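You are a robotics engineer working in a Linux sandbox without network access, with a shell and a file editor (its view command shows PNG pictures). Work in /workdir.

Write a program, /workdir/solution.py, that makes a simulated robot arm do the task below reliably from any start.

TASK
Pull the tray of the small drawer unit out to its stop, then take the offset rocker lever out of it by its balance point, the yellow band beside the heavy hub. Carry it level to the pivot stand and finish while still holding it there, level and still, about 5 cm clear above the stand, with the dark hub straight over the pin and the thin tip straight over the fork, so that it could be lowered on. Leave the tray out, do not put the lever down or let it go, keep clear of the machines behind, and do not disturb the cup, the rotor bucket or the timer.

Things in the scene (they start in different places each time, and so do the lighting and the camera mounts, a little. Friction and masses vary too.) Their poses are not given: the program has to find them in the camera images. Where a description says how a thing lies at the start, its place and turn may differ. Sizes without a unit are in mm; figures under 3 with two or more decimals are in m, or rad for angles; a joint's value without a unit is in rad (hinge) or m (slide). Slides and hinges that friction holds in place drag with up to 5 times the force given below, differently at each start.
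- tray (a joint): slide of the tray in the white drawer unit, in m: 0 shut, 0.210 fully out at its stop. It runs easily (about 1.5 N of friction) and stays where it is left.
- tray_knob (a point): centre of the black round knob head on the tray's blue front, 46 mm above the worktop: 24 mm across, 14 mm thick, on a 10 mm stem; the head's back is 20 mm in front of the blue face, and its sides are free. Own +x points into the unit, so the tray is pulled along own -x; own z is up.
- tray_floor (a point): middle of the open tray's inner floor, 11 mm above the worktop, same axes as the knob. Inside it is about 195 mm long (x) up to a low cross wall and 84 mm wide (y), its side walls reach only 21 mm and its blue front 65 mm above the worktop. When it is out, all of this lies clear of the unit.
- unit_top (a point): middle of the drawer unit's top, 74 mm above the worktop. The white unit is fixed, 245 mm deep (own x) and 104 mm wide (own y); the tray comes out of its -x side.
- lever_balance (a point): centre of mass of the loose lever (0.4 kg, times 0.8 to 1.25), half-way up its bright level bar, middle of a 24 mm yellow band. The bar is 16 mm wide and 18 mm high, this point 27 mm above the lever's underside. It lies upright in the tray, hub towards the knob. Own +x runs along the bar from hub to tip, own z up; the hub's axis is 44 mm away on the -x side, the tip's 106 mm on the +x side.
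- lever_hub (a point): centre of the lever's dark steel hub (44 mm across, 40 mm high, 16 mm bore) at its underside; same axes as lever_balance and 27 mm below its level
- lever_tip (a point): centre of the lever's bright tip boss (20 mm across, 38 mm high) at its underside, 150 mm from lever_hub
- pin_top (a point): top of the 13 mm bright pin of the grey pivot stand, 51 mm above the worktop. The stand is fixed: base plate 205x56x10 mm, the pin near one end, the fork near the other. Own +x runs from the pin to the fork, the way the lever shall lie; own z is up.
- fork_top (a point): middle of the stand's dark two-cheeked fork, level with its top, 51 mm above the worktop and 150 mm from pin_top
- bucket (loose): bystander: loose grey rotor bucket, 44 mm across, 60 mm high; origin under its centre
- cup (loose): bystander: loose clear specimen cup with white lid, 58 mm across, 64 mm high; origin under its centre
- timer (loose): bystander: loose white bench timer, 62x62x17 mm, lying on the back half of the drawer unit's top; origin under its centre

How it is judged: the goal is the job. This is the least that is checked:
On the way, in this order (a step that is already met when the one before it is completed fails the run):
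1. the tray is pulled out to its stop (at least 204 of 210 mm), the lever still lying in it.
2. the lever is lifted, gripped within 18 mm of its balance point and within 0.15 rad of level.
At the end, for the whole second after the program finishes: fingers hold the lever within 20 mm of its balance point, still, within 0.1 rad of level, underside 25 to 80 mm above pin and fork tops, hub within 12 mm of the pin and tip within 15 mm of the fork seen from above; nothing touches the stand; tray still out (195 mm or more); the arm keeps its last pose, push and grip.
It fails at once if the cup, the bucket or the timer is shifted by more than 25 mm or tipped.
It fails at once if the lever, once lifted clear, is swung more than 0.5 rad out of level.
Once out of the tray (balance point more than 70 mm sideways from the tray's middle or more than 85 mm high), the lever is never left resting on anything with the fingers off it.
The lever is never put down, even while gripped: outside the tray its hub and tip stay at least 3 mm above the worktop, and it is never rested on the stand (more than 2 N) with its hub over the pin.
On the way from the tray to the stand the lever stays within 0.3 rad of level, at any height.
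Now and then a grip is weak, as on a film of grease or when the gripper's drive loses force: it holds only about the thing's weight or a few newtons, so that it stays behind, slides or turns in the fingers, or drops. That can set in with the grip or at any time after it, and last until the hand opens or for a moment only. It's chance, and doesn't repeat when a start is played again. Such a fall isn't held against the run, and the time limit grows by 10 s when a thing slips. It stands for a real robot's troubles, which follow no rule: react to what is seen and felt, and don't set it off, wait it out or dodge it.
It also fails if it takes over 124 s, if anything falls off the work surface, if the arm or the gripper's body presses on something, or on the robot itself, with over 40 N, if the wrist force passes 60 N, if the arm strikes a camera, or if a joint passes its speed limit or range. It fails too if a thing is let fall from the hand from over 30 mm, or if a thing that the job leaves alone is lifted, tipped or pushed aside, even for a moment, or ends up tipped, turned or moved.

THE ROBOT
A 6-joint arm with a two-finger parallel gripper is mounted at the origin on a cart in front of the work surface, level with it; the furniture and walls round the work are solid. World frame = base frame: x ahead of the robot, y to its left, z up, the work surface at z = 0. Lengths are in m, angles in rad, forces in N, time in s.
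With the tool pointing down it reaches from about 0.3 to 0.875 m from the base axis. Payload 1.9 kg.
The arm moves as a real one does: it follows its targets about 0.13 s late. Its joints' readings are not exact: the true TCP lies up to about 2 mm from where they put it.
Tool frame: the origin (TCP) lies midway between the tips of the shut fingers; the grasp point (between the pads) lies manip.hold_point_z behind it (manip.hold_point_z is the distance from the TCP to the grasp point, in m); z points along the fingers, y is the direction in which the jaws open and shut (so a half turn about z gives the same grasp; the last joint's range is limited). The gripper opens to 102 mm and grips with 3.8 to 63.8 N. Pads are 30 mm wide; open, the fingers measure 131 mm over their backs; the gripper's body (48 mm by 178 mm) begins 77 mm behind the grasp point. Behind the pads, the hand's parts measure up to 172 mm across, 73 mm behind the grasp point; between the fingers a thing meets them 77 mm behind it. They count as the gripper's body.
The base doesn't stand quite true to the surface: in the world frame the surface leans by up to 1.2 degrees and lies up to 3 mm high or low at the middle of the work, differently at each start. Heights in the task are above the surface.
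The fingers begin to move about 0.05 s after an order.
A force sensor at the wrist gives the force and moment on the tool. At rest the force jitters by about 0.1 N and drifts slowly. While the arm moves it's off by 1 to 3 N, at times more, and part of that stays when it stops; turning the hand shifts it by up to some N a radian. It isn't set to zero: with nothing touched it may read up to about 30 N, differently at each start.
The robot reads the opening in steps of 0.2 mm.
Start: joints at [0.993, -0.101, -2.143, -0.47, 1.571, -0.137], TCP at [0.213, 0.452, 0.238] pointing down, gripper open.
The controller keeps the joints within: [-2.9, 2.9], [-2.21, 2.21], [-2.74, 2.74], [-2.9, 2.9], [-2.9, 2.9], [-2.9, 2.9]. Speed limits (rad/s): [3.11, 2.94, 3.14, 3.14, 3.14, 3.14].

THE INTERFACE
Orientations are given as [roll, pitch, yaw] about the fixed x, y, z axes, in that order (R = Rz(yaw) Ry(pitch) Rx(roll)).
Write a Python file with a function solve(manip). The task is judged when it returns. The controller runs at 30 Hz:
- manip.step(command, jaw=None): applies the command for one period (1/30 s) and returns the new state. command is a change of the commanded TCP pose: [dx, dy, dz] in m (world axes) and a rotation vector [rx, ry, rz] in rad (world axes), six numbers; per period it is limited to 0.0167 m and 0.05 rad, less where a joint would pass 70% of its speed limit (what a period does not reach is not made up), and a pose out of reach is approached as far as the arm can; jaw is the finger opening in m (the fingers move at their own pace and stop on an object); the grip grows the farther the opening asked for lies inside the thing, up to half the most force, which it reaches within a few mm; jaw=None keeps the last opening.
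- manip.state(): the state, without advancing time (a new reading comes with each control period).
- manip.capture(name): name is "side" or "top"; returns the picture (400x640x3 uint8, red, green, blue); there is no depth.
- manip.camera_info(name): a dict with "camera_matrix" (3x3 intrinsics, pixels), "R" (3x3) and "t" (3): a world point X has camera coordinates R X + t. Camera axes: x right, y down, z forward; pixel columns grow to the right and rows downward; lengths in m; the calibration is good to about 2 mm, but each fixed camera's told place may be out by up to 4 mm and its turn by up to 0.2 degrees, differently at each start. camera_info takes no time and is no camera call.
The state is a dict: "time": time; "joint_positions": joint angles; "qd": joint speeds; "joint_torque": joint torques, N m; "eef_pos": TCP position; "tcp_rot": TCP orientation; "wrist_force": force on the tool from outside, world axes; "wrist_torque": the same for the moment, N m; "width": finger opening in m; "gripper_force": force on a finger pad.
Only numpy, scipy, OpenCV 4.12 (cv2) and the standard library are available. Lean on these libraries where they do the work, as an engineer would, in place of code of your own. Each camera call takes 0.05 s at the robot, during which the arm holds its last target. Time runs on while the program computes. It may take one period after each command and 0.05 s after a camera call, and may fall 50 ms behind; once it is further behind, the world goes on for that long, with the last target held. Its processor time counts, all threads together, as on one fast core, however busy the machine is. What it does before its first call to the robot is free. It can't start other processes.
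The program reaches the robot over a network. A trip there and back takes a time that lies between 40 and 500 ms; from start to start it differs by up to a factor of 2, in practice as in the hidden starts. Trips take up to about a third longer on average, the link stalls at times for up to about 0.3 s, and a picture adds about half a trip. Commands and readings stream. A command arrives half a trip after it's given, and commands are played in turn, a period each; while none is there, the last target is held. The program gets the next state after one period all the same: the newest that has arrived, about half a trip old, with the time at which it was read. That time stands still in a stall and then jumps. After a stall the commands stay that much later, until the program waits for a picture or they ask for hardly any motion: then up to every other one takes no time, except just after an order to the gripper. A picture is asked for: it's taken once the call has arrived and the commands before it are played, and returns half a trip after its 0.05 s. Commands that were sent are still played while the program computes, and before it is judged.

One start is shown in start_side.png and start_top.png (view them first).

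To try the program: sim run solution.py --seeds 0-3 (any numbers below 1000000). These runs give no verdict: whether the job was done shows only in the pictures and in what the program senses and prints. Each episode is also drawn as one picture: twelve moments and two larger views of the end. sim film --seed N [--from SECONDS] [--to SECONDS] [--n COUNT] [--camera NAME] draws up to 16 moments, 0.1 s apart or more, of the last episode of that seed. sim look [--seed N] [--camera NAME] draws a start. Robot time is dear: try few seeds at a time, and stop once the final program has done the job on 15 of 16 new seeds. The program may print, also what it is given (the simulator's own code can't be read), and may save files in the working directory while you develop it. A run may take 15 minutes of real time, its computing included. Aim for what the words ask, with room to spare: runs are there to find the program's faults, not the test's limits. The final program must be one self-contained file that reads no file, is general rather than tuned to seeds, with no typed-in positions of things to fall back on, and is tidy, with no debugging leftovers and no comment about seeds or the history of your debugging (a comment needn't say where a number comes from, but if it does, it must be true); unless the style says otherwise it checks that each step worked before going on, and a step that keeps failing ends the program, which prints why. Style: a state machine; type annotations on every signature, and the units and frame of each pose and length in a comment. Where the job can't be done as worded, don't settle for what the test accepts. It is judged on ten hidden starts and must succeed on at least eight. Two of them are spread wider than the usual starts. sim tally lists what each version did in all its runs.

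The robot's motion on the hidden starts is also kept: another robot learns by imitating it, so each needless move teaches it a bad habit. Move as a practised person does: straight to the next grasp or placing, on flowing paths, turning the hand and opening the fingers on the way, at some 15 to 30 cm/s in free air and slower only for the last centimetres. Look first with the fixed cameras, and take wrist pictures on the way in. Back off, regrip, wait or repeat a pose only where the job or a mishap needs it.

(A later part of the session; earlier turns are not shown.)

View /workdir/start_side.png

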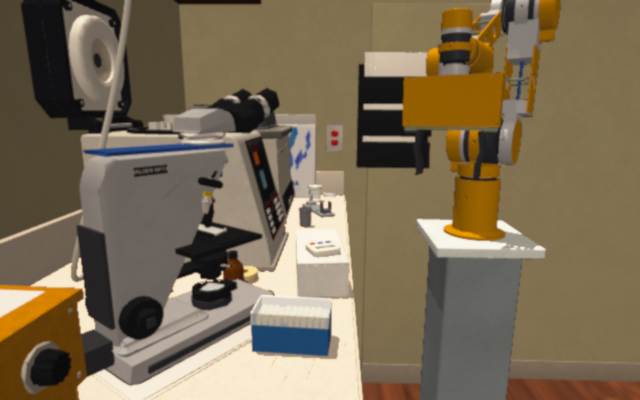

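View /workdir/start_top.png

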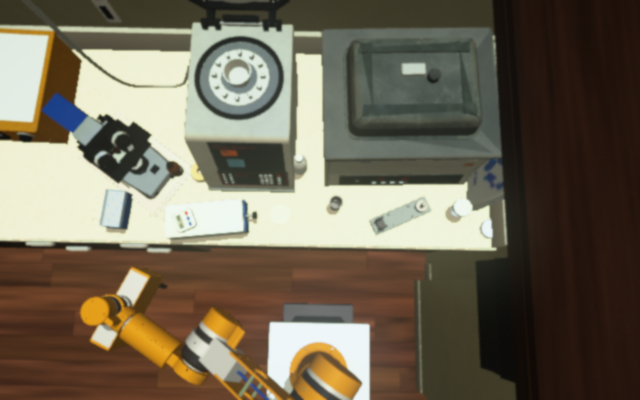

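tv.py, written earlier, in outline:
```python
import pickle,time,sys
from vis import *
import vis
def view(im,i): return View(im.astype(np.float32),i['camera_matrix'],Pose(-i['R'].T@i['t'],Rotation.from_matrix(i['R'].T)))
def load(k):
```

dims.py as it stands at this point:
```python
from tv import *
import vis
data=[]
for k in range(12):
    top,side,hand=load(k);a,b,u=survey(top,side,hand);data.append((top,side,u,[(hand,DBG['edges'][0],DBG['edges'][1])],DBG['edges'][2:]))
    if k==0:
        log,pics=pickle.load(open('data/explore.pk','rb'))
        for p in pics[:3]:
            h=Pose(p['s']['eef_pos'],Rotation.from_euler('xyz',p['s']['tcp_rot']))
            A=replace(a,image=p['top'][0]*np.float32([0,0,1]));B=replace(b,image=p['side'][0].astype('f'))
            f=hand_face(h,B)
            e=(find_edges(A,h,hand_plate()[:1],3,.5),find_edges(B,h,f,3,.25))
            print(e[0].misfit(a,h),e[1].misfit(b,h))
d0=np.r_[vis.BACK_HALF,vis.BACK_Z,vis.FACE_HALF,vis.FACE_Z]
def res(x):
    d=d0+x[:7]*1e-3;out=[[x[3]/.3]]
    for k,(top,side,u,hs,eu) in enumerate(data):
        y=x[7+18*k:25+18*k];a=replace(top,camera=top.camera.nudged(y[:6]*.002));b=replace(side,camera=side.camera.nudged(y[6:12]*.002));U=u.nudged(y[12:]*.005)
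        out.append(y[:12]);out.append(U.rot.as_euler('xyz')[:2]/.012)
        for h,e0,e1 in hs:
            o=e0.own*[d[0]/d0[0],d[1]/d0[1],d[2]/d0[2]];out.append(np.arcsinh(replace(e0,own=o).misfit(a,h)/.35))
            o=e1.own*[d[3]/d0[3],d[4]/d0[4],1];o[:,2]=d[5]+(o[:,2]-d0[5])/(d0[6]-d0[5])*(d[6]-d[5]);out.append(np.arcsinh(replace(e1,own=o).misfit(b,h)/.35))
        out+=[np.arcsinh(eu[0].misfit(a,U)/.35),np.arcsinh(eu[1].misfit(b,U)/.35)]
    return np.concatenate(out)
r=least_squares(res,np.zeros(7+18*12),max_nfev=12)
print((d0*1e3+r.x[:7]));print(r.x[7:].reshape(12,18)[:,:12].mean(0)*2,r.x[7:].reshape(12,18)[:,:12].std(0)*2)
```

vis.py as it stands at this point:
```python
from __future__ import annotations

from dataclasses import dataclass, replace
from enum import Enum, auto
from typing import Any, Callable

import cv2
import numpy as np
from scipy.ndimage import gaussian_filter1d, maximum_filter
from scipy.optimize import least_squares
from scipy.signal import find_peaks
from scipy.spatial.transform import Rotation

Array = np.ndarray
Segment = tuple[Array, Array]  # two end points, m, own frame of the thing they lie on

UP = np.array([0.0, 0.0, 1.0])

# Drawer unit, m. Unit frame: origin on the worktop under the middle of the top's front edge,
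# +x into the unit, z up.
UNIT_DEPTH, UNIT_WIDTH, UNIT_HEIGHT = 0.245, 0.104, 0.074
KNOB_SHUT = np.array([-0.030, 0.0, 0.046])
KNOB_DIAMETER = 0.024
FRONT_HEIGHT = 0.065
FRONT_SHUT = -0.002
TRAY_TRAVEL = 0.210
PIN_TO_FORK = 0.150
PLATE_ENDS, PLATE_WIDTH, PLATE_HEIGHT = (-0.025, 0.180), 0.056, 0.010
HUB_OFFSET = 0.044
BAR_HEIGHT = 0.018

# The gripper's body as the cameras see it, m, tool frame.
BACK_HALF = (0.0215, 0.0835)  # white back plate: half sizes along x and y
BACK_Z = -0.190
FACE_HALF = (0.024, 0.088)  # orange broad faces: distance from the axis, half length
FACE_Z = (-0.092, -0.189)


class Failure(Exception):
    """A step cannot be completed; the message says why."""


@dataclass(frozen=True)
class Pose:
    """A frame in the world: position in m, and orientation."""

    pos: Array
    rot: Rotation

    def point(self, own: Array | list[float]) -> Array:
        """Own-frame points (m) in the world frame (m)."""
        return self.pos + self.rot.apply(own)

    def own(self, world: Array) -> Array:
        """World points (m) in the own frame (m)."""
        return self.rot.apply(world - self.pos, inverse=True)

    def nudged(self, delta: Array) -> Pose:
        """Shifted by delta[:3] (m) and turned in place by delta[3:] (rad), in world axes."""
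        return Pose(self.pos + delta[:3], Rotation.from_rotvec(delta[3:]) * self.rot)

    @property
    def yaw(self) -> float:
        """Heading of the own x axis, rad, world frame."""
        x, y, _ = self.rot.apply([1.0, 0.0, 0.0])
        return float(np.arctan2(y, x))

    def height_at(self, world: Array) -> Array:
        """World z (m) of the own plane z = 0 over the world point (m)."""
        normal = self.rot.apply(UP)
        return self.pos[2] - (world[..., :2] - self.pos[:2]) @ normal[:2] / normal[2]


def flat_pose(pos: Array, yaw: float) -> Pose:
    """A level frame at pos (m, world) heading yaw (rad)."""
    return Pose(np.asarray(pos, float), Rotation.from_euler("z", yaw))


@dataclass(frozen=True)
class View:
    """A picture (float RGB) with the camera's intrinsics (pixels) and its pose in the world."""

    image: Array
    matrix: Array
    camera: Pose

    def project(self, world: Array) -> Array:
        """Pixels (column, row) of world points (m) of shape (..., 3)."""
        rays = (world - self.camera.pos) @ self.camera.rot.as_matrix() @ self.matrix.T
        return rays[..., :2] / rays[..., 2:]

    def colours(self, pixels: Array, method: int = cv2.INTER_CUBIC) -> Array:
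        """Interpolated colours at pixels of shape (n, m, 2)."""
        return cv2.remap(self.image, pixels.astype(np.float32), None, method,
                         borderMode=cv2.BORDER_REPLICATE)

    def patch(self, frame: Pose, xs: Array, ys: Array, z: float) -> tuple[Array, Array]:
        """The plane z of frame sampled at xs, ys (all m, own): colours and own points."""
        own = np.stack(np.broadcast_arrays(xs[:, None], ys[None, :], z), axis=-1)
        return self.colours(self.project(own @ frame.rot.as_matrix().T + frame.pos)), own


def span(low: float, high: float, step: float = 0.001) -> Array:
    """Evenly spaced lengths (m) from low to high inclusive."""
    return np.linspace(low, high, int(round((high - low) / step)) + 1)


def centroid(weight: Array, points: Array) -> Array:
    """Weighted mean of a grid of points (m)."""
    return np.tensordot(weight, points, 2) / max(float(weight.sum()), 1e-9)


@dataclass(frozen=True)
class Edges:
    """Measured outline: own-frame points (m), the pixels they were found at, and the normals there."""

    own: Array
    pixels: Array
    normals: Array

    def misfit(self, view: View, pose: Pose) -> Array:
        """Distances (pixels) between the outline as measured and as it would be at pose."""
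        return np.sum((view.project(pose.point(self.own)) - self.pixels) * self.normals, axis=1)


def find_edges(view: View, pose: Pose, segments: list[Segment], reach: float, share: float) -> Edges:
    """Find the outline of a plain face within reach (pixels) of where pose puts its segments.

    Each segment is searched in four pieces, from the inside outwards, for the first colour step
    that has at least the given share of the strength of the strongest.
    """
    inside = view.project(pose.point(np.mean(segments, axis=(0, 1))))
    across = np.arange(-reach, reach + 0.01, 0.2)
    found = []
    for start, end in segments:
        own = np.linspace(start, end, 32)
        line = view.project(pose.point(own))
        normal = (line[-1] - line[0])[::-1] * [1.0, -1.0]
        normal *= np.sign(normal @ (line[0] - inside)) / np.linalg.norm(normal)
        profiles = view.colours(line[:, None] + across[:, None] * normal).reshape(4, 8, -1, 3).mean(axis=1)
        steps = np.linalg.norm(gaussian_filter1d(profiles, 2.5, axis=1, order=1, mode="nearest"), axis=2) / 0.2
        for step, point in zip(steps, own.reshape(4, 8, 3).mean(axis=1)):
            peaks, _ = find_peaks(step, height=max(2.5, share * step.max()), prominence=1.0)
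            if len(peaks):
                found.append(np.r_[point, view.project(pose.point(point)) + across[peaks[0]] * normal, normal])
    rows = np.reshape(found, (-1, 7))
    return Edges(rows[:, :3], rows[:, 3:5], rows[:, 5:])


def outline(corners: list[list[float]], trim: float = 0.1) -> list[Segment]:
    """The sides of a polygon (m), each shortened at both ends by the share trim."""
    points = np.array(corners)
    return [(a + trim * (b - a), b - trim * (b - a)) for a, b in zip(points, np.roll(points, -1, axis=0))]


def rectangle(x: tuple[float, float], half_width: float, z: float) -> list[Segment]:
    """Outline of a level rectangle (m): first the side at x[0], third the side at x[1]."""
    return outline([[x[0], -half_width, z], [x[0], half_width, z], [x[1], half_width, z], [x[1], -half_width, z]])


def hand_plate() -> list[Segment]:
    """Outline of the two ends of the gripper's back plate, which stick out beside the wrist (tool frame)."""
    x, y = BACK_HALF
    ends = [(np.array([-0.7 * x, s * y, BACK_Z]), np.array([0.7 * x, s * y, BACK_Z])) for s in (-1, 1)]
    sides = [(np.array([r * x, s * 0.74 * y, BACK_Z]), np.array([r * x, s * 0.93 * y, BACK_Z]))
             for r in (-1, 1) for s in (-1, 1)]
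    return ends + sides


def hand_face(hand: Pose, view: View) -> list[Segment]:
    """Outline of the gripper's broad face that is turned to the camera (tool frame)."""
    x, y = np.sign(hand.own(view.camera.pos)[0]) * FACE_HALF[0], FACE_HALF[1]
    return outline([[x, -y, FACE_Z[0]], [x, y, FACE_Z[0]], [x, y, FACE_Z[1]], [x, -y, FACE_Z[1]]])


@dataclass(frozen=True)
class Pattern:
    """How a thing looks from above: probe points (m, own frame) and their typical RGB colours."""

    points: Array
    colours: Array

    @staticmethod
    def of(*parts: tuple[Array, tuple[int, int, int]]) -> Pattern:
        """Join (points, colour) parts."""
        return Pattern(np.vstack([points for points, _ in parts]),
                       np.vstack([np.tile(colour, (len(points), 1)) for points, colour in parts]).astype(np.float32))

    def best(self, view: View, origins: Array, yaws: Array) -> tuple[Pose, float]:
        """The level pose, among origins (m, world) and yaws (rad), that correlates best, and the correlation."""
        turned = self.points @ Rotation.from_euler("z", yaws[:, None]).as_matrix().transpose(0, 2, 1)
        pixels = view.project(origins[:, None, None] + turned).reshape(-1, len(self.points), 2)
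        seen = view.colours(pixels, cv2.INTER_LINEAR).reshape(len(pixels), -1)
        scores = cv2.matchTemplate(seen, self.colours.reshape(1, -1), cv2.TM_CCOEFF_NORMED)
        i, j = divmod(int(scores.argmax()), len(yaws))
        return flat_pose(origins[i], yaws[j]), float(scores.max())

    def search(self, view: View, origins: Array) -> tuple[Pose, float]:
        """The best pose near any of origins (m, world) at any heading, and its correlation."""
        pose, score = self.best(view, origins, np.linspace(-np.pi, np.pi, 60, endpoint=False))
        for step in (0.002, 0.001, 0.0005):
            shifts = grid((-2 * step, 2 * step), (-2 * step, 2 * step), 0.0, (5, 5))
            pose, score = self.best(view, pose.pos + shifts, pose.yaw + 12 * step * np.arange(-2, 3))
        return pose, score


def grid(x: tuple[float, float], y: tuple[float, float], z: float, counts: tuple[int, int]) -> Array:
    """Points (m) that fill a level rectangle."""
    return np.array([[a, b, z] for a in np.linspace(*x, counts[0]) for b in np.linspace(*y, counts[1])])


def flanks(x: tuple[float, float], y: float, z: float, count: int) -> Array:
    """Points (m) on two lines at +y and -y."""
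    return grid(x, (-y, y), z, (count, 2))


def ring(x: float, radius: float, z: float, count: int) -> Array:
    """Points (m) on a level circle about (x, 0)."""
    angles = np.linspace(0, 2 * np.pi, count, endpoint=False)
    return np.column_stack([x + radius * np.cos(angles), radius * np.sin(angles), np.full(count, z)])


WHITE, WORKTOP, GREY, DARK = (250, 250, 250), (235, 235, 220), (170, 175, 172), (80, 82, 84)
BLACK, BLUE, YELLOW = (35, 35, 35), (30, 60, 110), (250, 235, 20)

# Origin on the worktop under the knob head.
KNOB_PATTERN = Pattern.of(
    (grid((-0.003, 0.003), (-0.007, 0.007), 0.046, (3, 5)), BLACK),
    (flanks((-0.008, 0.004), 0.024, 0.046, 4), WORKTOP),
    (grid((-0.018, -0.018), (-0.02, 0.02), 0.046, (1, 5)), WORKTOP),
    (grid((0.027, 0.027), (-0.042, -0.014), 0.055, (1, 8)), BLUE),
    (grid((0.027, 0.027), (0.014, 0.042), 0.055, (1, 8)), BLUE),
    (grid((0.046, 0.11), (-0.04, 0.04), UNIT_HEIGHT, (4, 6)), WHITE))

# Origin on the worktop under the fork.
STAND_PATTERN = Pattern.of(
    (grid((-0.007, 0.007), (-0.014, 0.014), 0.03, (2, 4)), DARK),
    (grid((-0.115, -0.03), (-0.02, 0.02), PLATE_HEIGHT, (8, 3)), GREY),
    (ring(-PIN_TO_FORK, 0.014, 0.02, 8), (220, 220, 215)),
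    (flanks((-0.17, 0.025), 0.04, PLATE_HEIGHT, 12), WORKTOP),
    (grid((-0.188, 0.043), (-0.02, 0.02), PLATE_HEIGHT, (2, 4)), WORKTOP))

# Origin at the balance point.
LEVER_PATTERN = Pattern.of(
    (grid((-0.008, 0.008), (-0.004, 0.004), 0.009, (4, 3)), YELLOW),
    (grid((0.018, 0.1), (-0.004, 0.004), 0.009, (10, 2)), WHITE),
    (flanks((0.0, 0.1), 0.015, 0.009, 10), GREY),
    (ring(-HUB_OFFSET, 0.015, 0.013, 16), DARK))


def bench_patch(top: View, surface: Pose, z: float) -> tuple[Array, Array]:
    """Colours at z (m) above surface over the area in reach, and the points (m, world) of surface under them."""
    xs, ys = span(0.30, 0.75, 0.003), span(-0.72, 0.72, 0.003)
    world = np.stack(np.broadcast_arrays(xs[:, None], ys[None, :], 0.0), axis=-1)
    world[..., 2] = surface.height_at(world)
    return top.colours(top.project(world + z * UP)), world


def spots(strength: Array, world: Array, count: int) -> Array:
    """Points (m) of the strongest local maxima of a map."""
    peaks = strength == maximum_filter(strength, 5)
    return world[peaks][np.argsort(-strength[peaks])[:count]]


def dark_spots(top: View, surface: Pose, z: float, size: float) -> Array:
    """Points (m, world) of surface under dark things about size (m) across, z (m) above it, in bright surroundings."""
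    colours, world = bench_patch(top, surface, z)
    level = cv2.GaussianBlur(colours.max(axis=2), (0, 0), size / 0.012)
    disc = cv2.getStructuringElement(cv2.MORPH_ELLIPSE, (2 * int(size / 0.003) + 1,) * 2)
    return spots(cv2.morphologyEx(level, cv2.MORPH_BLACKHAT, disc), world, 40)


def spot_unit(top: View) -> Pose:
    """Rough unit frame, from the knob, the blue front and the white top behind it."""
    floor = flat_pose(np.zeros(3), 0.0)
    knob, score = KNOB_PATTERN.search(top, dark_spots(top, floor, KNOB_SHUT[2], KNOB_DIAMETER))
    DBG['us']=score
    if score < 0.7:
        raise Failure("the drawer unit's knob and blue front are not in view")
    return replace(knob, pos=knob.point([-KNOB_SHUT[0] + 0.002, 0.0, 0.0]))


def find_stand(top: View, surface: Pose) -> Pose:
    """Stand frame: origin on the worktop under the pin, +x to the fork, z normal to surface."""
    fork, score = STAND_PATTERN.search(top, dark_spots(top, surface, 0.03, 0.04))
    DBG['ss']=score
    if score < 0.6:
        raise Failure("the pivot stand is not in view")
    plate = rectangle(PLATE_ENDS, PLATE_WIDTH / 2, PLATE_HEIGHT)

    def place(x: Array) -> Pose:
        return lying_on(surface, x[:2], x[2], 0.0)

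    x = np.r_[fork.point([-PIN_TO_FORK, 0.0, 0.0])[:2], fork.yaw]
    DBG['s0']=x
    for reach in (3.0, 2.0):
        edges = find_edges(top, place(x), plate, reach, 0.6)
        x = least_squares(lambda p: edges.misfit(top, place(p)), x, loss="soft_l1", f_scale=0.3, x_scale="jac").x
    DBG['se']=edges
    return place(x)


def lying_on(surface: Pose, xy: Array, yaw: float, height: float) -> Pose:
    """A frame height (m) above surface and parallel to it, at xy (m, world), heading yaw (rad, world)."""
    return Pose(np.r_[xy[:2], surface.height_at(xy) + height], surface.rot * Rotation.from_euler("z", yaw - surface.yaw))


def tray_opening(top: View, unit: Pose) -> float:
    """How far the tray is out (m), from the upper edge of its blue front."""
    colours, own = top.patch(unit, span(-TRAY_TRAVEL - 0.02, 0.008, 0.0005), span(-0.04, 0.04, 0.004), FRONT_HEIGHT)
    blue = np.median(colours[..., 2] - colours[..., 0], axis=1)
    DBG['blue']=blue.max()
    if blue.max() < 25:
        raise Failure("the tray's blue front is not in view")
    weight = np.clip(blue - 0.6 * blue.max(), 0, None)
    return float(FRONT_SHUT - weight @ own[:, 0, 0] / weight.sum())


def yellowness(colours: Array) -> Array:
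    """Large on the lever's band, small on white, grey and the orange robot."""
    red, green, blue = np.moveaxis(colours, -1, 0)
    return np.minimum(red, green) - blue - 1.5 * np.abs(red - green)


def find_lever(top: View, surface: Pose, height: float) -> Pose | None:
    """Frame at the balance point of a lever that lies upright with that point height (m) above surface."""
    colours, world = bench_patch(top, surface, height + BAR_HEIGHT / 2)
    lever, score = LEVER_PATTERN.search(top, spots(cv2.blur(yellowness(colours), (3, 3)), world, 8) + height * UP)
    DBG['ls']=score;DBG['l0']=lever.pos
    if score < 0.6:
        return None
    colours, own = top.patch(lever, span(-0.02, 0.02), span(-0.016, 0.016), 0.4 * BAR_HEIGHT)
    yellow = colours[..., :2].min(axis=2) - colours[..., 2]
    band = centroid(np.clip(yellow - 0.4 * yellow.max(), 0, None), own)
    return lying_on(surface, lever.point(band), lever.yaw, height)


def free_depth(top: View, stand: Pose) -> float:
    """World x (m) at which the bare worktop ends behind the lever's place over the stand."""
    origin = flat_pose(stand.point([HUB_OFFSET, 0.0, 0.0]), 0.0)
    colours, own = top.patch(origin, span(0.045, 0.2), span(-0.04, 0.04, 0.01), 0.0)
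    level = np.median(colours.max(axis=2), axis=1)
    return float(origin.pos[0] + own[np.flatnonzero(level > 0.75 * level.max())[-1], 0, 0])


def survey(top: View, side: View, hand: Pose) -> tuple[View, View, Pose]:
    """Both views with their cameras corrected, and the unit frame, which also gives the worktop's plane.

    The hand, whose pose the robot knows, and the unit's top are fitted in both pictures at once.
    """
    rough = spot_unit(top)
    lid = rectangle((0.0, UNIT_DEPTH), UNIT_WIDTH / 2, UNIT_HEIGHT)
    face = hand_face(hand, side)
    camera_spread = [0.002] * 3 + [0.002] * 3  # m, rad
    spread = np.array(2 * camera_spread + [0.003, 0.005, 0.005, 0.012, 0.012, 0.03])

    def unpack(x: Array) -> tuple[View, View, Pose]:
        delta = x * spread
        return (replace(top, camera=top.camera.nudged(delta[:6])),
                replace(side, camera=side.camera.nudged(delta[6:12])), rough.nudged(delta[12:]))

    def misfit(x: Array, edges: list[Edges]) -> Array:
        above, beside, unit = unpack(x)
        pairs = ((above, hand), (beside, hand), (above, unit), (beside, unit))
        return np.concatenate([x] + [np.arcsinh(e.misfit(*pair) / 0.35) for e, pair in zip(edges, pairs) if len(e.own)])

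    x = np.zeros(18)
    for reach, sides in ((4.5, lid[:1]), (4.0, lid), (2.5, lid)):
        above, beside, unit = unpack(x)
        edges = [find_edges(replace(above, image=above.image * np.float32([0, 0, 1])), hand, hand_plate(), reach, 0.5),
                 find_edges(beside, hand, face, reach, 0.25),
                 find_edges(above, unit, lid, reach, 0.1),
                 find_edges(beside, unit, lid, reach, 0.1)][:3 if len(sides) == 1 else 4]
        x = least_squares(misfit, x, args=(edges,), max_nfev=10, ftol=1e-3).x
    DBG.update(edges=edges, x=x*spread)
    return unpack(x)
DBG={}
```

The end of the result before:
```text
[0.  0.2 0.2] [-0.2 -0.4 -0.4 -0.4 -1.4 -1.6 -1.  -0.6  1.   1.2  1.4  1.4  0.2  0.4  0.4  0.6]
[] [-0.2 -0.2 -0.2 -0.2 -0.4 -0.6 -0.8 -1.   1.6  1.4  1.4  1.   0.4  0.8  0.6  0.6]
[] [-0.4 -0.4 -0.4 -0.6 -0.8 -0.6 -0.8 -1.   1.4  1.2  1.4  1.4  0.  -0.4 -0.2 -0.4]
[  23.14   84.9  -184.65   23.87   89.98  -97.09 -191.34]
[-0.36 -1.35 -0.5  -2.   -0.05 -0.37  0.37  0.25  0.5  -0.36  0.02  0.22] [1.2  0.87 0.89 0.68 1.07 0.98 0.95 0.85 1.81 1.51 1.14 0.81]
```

```bash
cd /workdir; sed -i 's/^BACK_HALF = (0.0215, 0.0835)/BACK_HALF = (0.023, 0.0845)/; s/^FACE_HALF = (0.024, 0.088)/FACE_HALF = (0.024, 0.090)/; s/^FACE_Z = .*/FACE_Z = (-0.097, -0.191)/' vis.py
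cat > dims.py <<'E'
from tv import *
import vis
data=[]
for k in range(12):
    top,side,hand=load(k);a,b,u=survey(top,side,hand);st=find_stand(a,u);data.append((top,side,u,[(hand,DBG['edges'][0],DBG['edges'][1])],DBG['edges'][2:]))
    if k==0:
        log,pics=pickle.load(open('data/explore.pk','rb'))
        for p in pics[:3]:
            h=Pose(p['s']['eef_pos'],Rotation.from_euler('xyz',p['s']['tcp_rot']))
            A=replace(a,image=p['top'][0]*np.float32([0,0,1]));B=replace(b,image=p['side'][0].astype('f'))
            f=hand_face(h,B)
            e=(find_edges(A,h,[hand_plate()[i] for i in (1,3,5)],3,.5),find_edges(B,h,f,3,.25))
            print(e[0].misfit(a,h),e[1].misfit(b,h));data[0][3].append((h,*e))
d0=np.r_[vis.BACK_HALF,vis.BACK_Z,vis.FACE_HALF,vis.FACE_Z]
def und(e,v,p):
    c=v.matrix[:2,2];q=(e.pixels-p[:2]-c)/v.matrix[0,0]
    return replace(e,pixels=c+v.matrix[0,0]*q*(1-p[3]*.01-p[2]*.01*(q**2).sum(1,keepdims=True)))
N=15
def res(x,w):
    d=d0+x[:7]*1e-3;out=[[x[3]/.3,(d[2]-d[6])*1e3/1.]];out.append(x[7:N]*np.r_[w,w])
    for k,(top,side,u,hs,eu) in enumerate(data):
        y=x[N+18*k:N+18+18*k];a=replace(top,camera=top.camera.nudged(y[:6]*.0015));b=replace(side,camera=side.camera.nudged(y[6:12]*.0015));U=u.nudged(y[12:]*.005)
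        out.append(y[:12]);out.append(U.rot.as_euler('xyz')[:2]/.012)
        for h,e0,e1 in hs:
            e0=und(e0,a,x[7:11]);e1=und(e1,b,x[11:15])
            o=e0.own*[d[0]/d0[0],d[1]/d0[1],d[2]/d0[2]];out.append(np.arcsinh(replace(e0,own=o).misfit(a,h)/.35))
            o=e1.own*[d[3]/d0[3],d[4]/d0[4],1];o[:,2]=d[5]+(o[:,2]-d0[5])/(d0[6]-d0[5])*(d[6]-d[5]);out.append(np.arcsinh(replace(e1,own=o).misfit(b,h)/.35))
        out+=[np.arcsinh(und(eu[0],a,x[7:11]).misfit(a,U)/.35),np.arcsinh(und(eu[1],b,x[11:15]).misfit(b,U)/.35)]
    return np.concatenate(out)
for w in ([99,99,99,99],[1,1,99,99],[99,99,.2,99],[1,1,.2,1]):
    r=least_squares(res,np.zeros(N+18*12),max_nfev=10,args=(w,))
    print(r.cost,d0*1e3+r.x[:7],r.x[7:N]);print('   ',r.x[N:].reshape(12,18)[:,:12].mean(0)*1.5,r.x[N:].reshape(12,18)[:,:12].std(0)*1.5)
E
export OMP_NUM_THREADS=1; python3 dims.py; python3 tv.py | head -24
```

```text
[ 0.   0.2 -0.2  0.   1.   1.   0.6  0.4  0.2  0.2  0.2  0.2] [-0.4 -0.8 -0.6 -0.6 -0.4 -0.6  0.   0.2  0.2  0.4  0.6  0.6  0.8  1.   1.2  1.2]
[0.6 0.6 0.6 0.6 1.  1.  1.  1.  0.4 0.4 0.4 0.4] [-0.4 -0.4 -0.4 -0.4  0.2  0.2  0.  -0.2  1.   0.6  0.6  0.4  1.   1.2  1.2  1.2]
[0.4 0.2 0.4 0.4 1.  1.  1.  1.  0.4 0.4 0.4 0.4] [-0.6 -0.8 -0.8 -0.8  0.   0.2  0.  -0.2  0.6  0.6  0.6  0.6  0.6  0.2  0.4  0.2]
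385.9392844313651 [  22.98   84.55 -189.66   23.64   90.66  -96.58 -190.76] [-0.  0. -0.  0. -0.  0.  0.  0.]
    [-0.55 -0.55  0.05 -0.87 -0.14  0.02  0.65 -0.66  0.02 -0.25  0.31  0.44] [1.07 0.76 0.56 0.69 0.98 0.97 0.95 0.79 1.73 1.82 0.92 0.84]
377.2450186508202 [  23.     84.64 -189.77   23.72   90.64  -98.11 -192.2 ] [-0.79  0.38 -0.   -0.   -0.07  1.11  0.    0.  ]
    [-0.82  0.16  0.27 -0.08  0.28  0.15  0.7  -0.56 -0.19  0.16  0.25  0.46] [1.07 0.75 0.56 0.69 1.01 0.97 0.97 0.83 1.76 1.59 0.83 0.84]
357.50101195978885 [  22.97   84.5  -188.94   23.94   89.64  -95.97 -189.25] [-0.  -0.   0.2  0.  -0.   0.   4.2 -0. ]
    [-0.31 -0.46 -0.28 -0.91  0.37 -0.15 -0.07  0.34  0.33 -0.27 -0.01 -0.16] [1.05 0.75 0.6  0.7  1.   1.04 0.96 1.07 1.73 1.6  0.85 0.85]
344.07595038871045 [  23.     84.68 -187.57   23.86   89.48  -95.79 -189.  ] [-0.52 -0.1  -0.44  0.43 -0.16 -0.01  6.18 -0.59]
    [-0.38  0.14  0.1  -0.18  0.15  0.29  0.29  0.06 -0.03  0.1   0.21  0.12] [1.04 0.74 0.59 0.69 1.04 1.17 0.95 1.17 1.74 1.58 0.86 0.84]
0 0.07 [464.52 273.18   3.95] [ 0.62 -1.89 86.96] knob [-37.49  -0.29] op 3.3 blue 110 us 0.98 [-2.05 -0.19 -0.63  0.72 -2.03  2.04]
      stand 0.04 [ 519.72 -268.06  -14.66] 1.814 0.99 [  1.73   0.72 -21.85] rms 0.26 16 free 0.609
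1 0.07 [476.32 342.33  -0.92] [ 0.25 -2.38 92.45] knob [-31.96   1.  ] op 1.0 blue 92 us 1.00 [ 0.87 -2.72  0.86  0.48 -0.6  -1.13]
      stand 0.03 [ 453.84 -334.28  -28.76] 1.031 0.96 [ 3.66  0.42 42.62] rms 0.24 16 free 0.614
2 0.07 [460.73 276.45   1.92] [ 0.35 -1.31 87.28] knob [-34.52   0.38] op 3.5 blue 41 us 0.93 [-2.1   0.5  -1.99 -0.81 -0.58  3.31]
      stand 0.03 [ 539.34 -373.24  -13.46] 1.862 0.97 [  0.84   2.01 -12.83] rms 0.26 16 free 0.614
3 0.06 [473.5  272.57  -1.95] [ 0.23 -2.05 89.53] knob [-35.01   0.98] op 2.3 blue 120 us 0.99 [-0.4   0.64  0.54  1.34 -2.75 -2.47]
      stand 0.03 [ 523.4  -355.39  -24.62] 1.606 0.99 [  0.6    0.39 -35.17] rms 0.36 16 free 0.614
4 0.07 [469.52 272.05   1.52] [ 0.82  0.71 88.02] knob [-28.92  -2.39] op 0.1 blue 100 us 0.99 [ 0.5  -0.68  0.92 -0.72  0.73  2.  ]
      stand 0.03 [ 501.85 -275.51    7.58] 1.555 0.97 [ 2.14 -0.42 45.63] rms 0.23 16 free 0.603
5 0.06 [470.43 325.88   3.91] [ 0.19 -0.69 87.96] knob [-31.98  -0.5 ] op 1.6 blue 111 us 0.99 [-0.79 -0.03  0.65  0.82 -0.89 -0.01]
      stand 0.03 [ 435.44 -371.76   -4.41] 1.487 0.99 [ 4.25  1.87 44.91] rms 0.53 16 free 0.607
6 0.07 [470.37 279.27   2.18] [ 0.37  0.31 88.84] knob [-28.5    0.07] op -0.3 blue 66 us 0.99 [-0.67  0.21 -0.16  1.8  -1.98  0.24]
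      stand 0.03 [ 445.22 -319.67    5.52] 1.546 0.97 [  2.09  -0.66 -23.14] rms 0.28 16 free 0.611
7 0.07 [468.34 335.85   4.93] [ 0.24 -0.67 87.98] knob [-31.     0.04] op 1.2 blue 102 us 0.99 [ 0.47  0.24 -0.62  0.69 -1.26 -0.23]
      stand 0.03 [ 532.2  -332.94   -3.27] 1.902 0.99 [  0.3    0.51 -23.49] rms 0.19 16 free 0.610
8 0.07 [469.47 344.18  -2.48] [ 0.22  0.02 91.35] knob [-29.52  -1.06] op 1.6 blue 76 us 0.98 [-0.07  0.44 -1.14  0.69 -0.99 -2.07]
      stand 0.03 [ 491.54 -312.42   -2.26] 1.520 0.99 [ 1.07  3.02 15.27] rms 0.47 16 free 0.607
9 0.07 [468.5  337.26  -5.03] [ 0.51  0.67 88.77] knob [-29.49  -0.45] op 0.8 blue 96 us 0.99 [-3.7  -1.29  0.39 -1.78 -0.64  3.4 ]
      stand 0.03 [ 473.5  -298.24    2.27] 1.455 0.99 [  1.46   1.72 -25.32] rms 0.13 16 free 0.609
10 0.07 [468.09 279.92   1.89] [ 0.55 -0.53 87.66] knob [-33.54   0.94] op 2.9 blue 82 us 0.99 [-0.46 -0.74  0.21  0.23 -1.75  0.62]
      stand 0.03 [ 473.45 -311.14   -3.9 ] 1.172 0.98 [ 4.06  1.18 12.83] rms 0.13 16 free 0.608
11 0.06 [468.3  341.67   0.31] [ 0.62 -0.11 87.84] knob [-34.5   -0.09] op 3.9 blue 85 us 0.99 [-0.39 -0.95  0.29  1.07 -0.88 -1.02]
      stand 0.03 [ 487.04 -328.03   -1.43] 1.732 0.99 [  0.21   1.27 -32.49] rms 0.44 16 free 0.609
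```

```bash
cd /workdir; cat > t5.py <<'E'
from tv import *
rows=[]
for k in range(12):
    top,side,hand=load(k);a,b,u=survey(top,side,hand)
    im=crop(b,u,DBG['edges'][3],66,66,6);rows.append(im)
cv2.imwrite('t.png',np.vstack([np.hstack(rows[i*4:i*4+4]) for i in range(3)]))
# straightness
for k in (0,1,2,4,5,8):
    top,side,hand=load(k)
    out=[]
    for v in (top,side):
        g=cv2.cvtColor(v.image.astype('u1'),cv2.COLOR_RGB2GRAY)
        L=cv2.createLineSegmentDetector().detect(g)[0][:,0]; num=den=0
        for l in L:
            a,b=l[:2],l[2:];n=np.linalg.norm(b-a)
            if n<110: continue
            d=(b-a)/n;nr=np.array([-d[1],d[0]]);s=np.arange(5,n-5);t=np.arange(-3,3.01,.1)
            P=a+s[:,None,None]*d+t[None,:,None]*nr
            G=np.linalg.norm(gaussian_filter1d(v.colours(P),4,axis=1,order=1,mode='nearest'),axis=2);o=t[G.argmax(1)]
            q=(a+s[:,None]*d-v.matrix[:2,2])/420;f=420*(q@nr)*(q**2).sum(1)
            A=np.c_[f,s,s*0+1];x,r=np.linalg.lstsq(A,o,rcond=None)[:2];sd=np.sqrt(r[0]/len(s)*np.linalg.inv(A.T@A)[0,0])*2
            if sd<.02: out.append('%s %.3f±%.3f'%('T' if v is top else 'S',x[0],sd))
    print(k,out)
E
python3 t5.py
```

View /workdir/t.png

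```text
0 ['T 0.012±0.014', 'T -0.000±0.013', 'T -0.014±0.008', 'T -0.020±0.014']
1 ['T -0.048±0.017', 'T -0.010±0.011', 'T 0.006±0.011', 'T -0.022±0.009']
2 ['T -0.015±0.012', 'T -0.018±0.017', 'T -0.119±0.018', 'T 0.011±0.009']
4 ['T 0.039±0.014', 'T -0.048±0.013', 'T -0.120±0.015', 'T -0.007±0.014', 'T 0.002±0.011', 'S -0.038±0.003']
5 ['T 0.001±0.007', 'T -0.007±0.018', 'T 0.025±0.013']
8 ['T -0.024±0.008', 'T 0.037±0.017', 'T -0.009±0.012', 'T -0.026±0.009']
```

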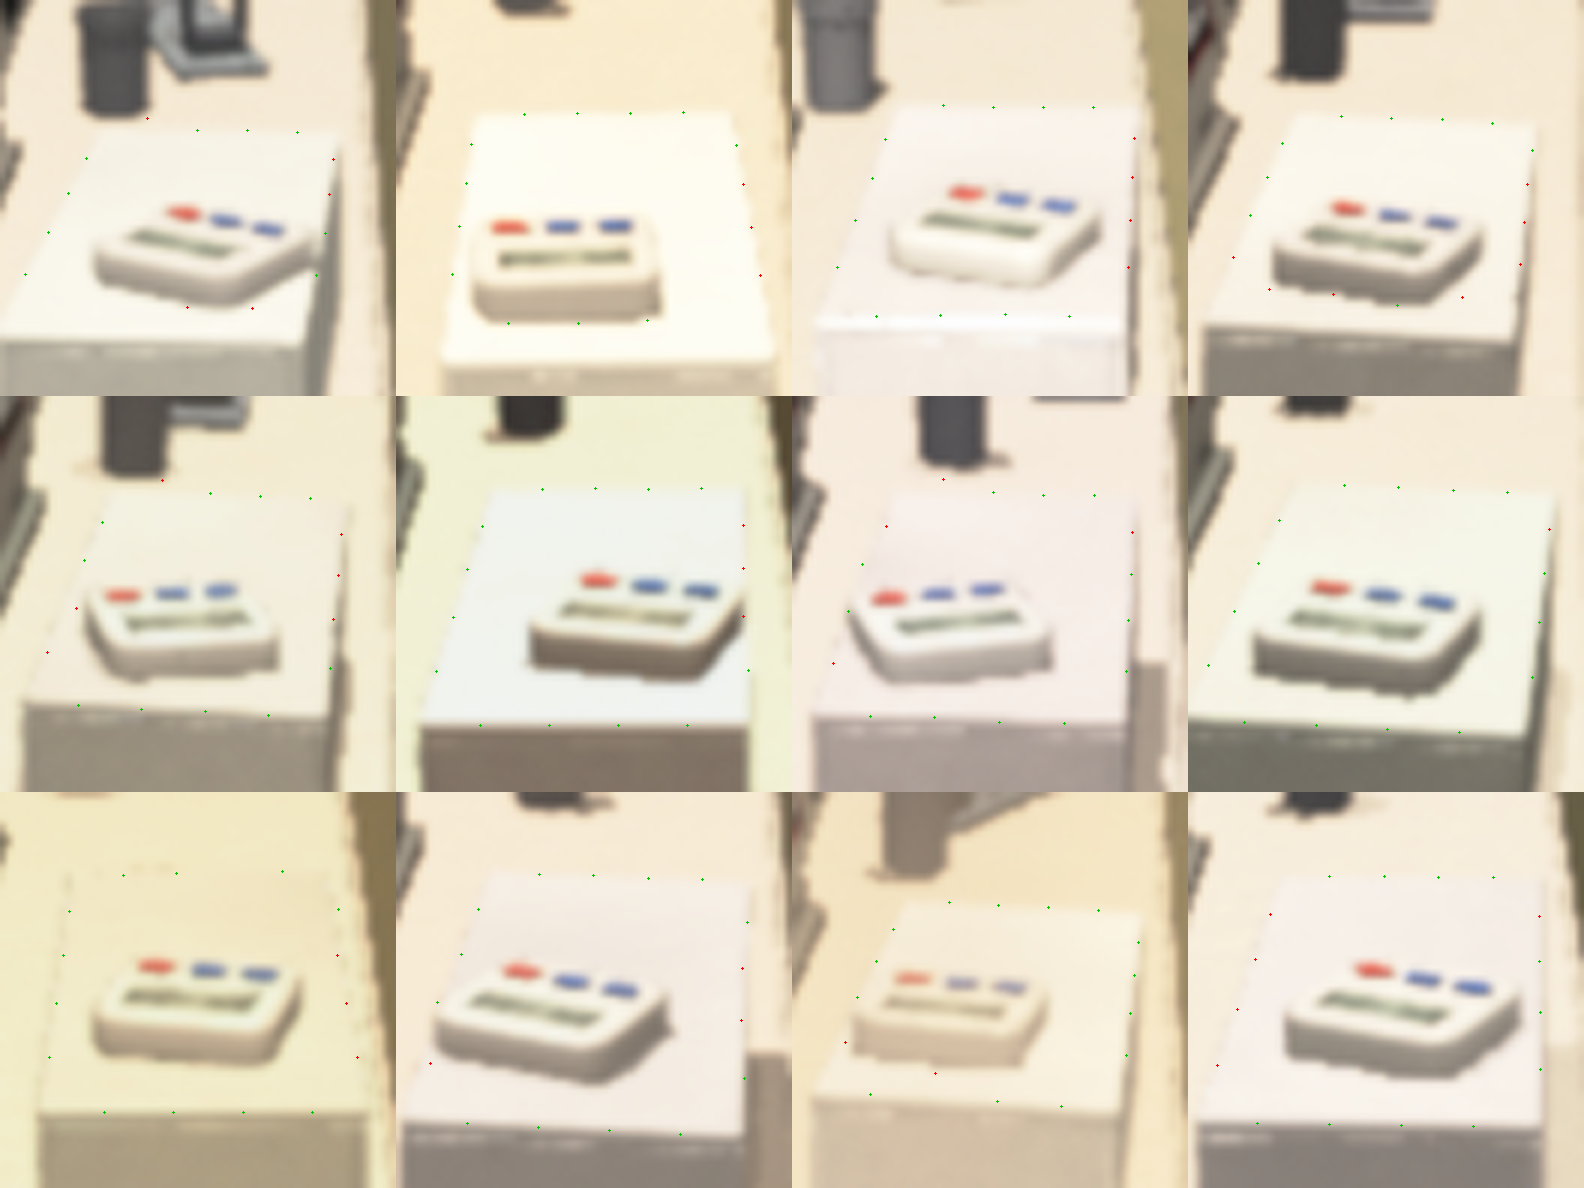

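```bash
cd /workdir; cat > t6.py <<'E'
from tv import *
F=cv2.imread('pics/film_4_0.png');log,pics=pickle.load(open('data/explore.pk','rb'))
for n,f in (('top',F[675:,:600]),('side',F[675:,600:])):
    g=cv2.cvtColor(pics[3][n][0],cv2.COLOR_RGB2GRAY);f=cv2.GaussianBlur(cv2.cvtColor(f,cv2.COLOR_BGR2GRAY),(0,0),.9)
    f=cv2.normalize(f,None,0,255,cv2.NORM_MINMAX)
    S=cv2.SIFT_create(contrastThreshold=.02);k1,d1=S.detectAndCompute(f,None);k2,d2=S.detectAndCompute(g,None)
    m=[a for a,b in cv2.BFMatcher().knnMatch(d1,d2,2) if a.distance<.7*b.distance]
    p=np.array([k1[a.queryIdx].pt for a in m])-[299.75,224.75];q=np.array([k2[a.trainIdx].pt for a in m])-.25
    _,i=cv2.findHomography(p,q,cv2.RANSAC,3);i=i[:,0]>0;p,q=p[i],q[i]
    def r(x): u=p*x[0]; return (x[1:3]+u*(1+x[3]*(u**2).sum(1,keepdims=True)/420**2)-q).ravel()
    o=least_squares(r,[1,320,200,0],loss='soft_l1',f_scale=.3);print(n,len(p),['%.4f'%v for v in o.x],np.median(abs(o.fun)),pics[3][n][1]['camera_matrix'][:2].ravel())
E
python3 t6.py
```

```text
top 382 ['0.9241', '317.5185', '206.3014', '0.0008'] 0.3240341865441678 [421.28   0.   317.66   0.   421.28 206.35]
side 460 ['0.9244', '323.3007', '205.7071', '0.0006'] 0.21823668112278938 [417.64   0.   323.31   0.   417.64 205.73]
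```

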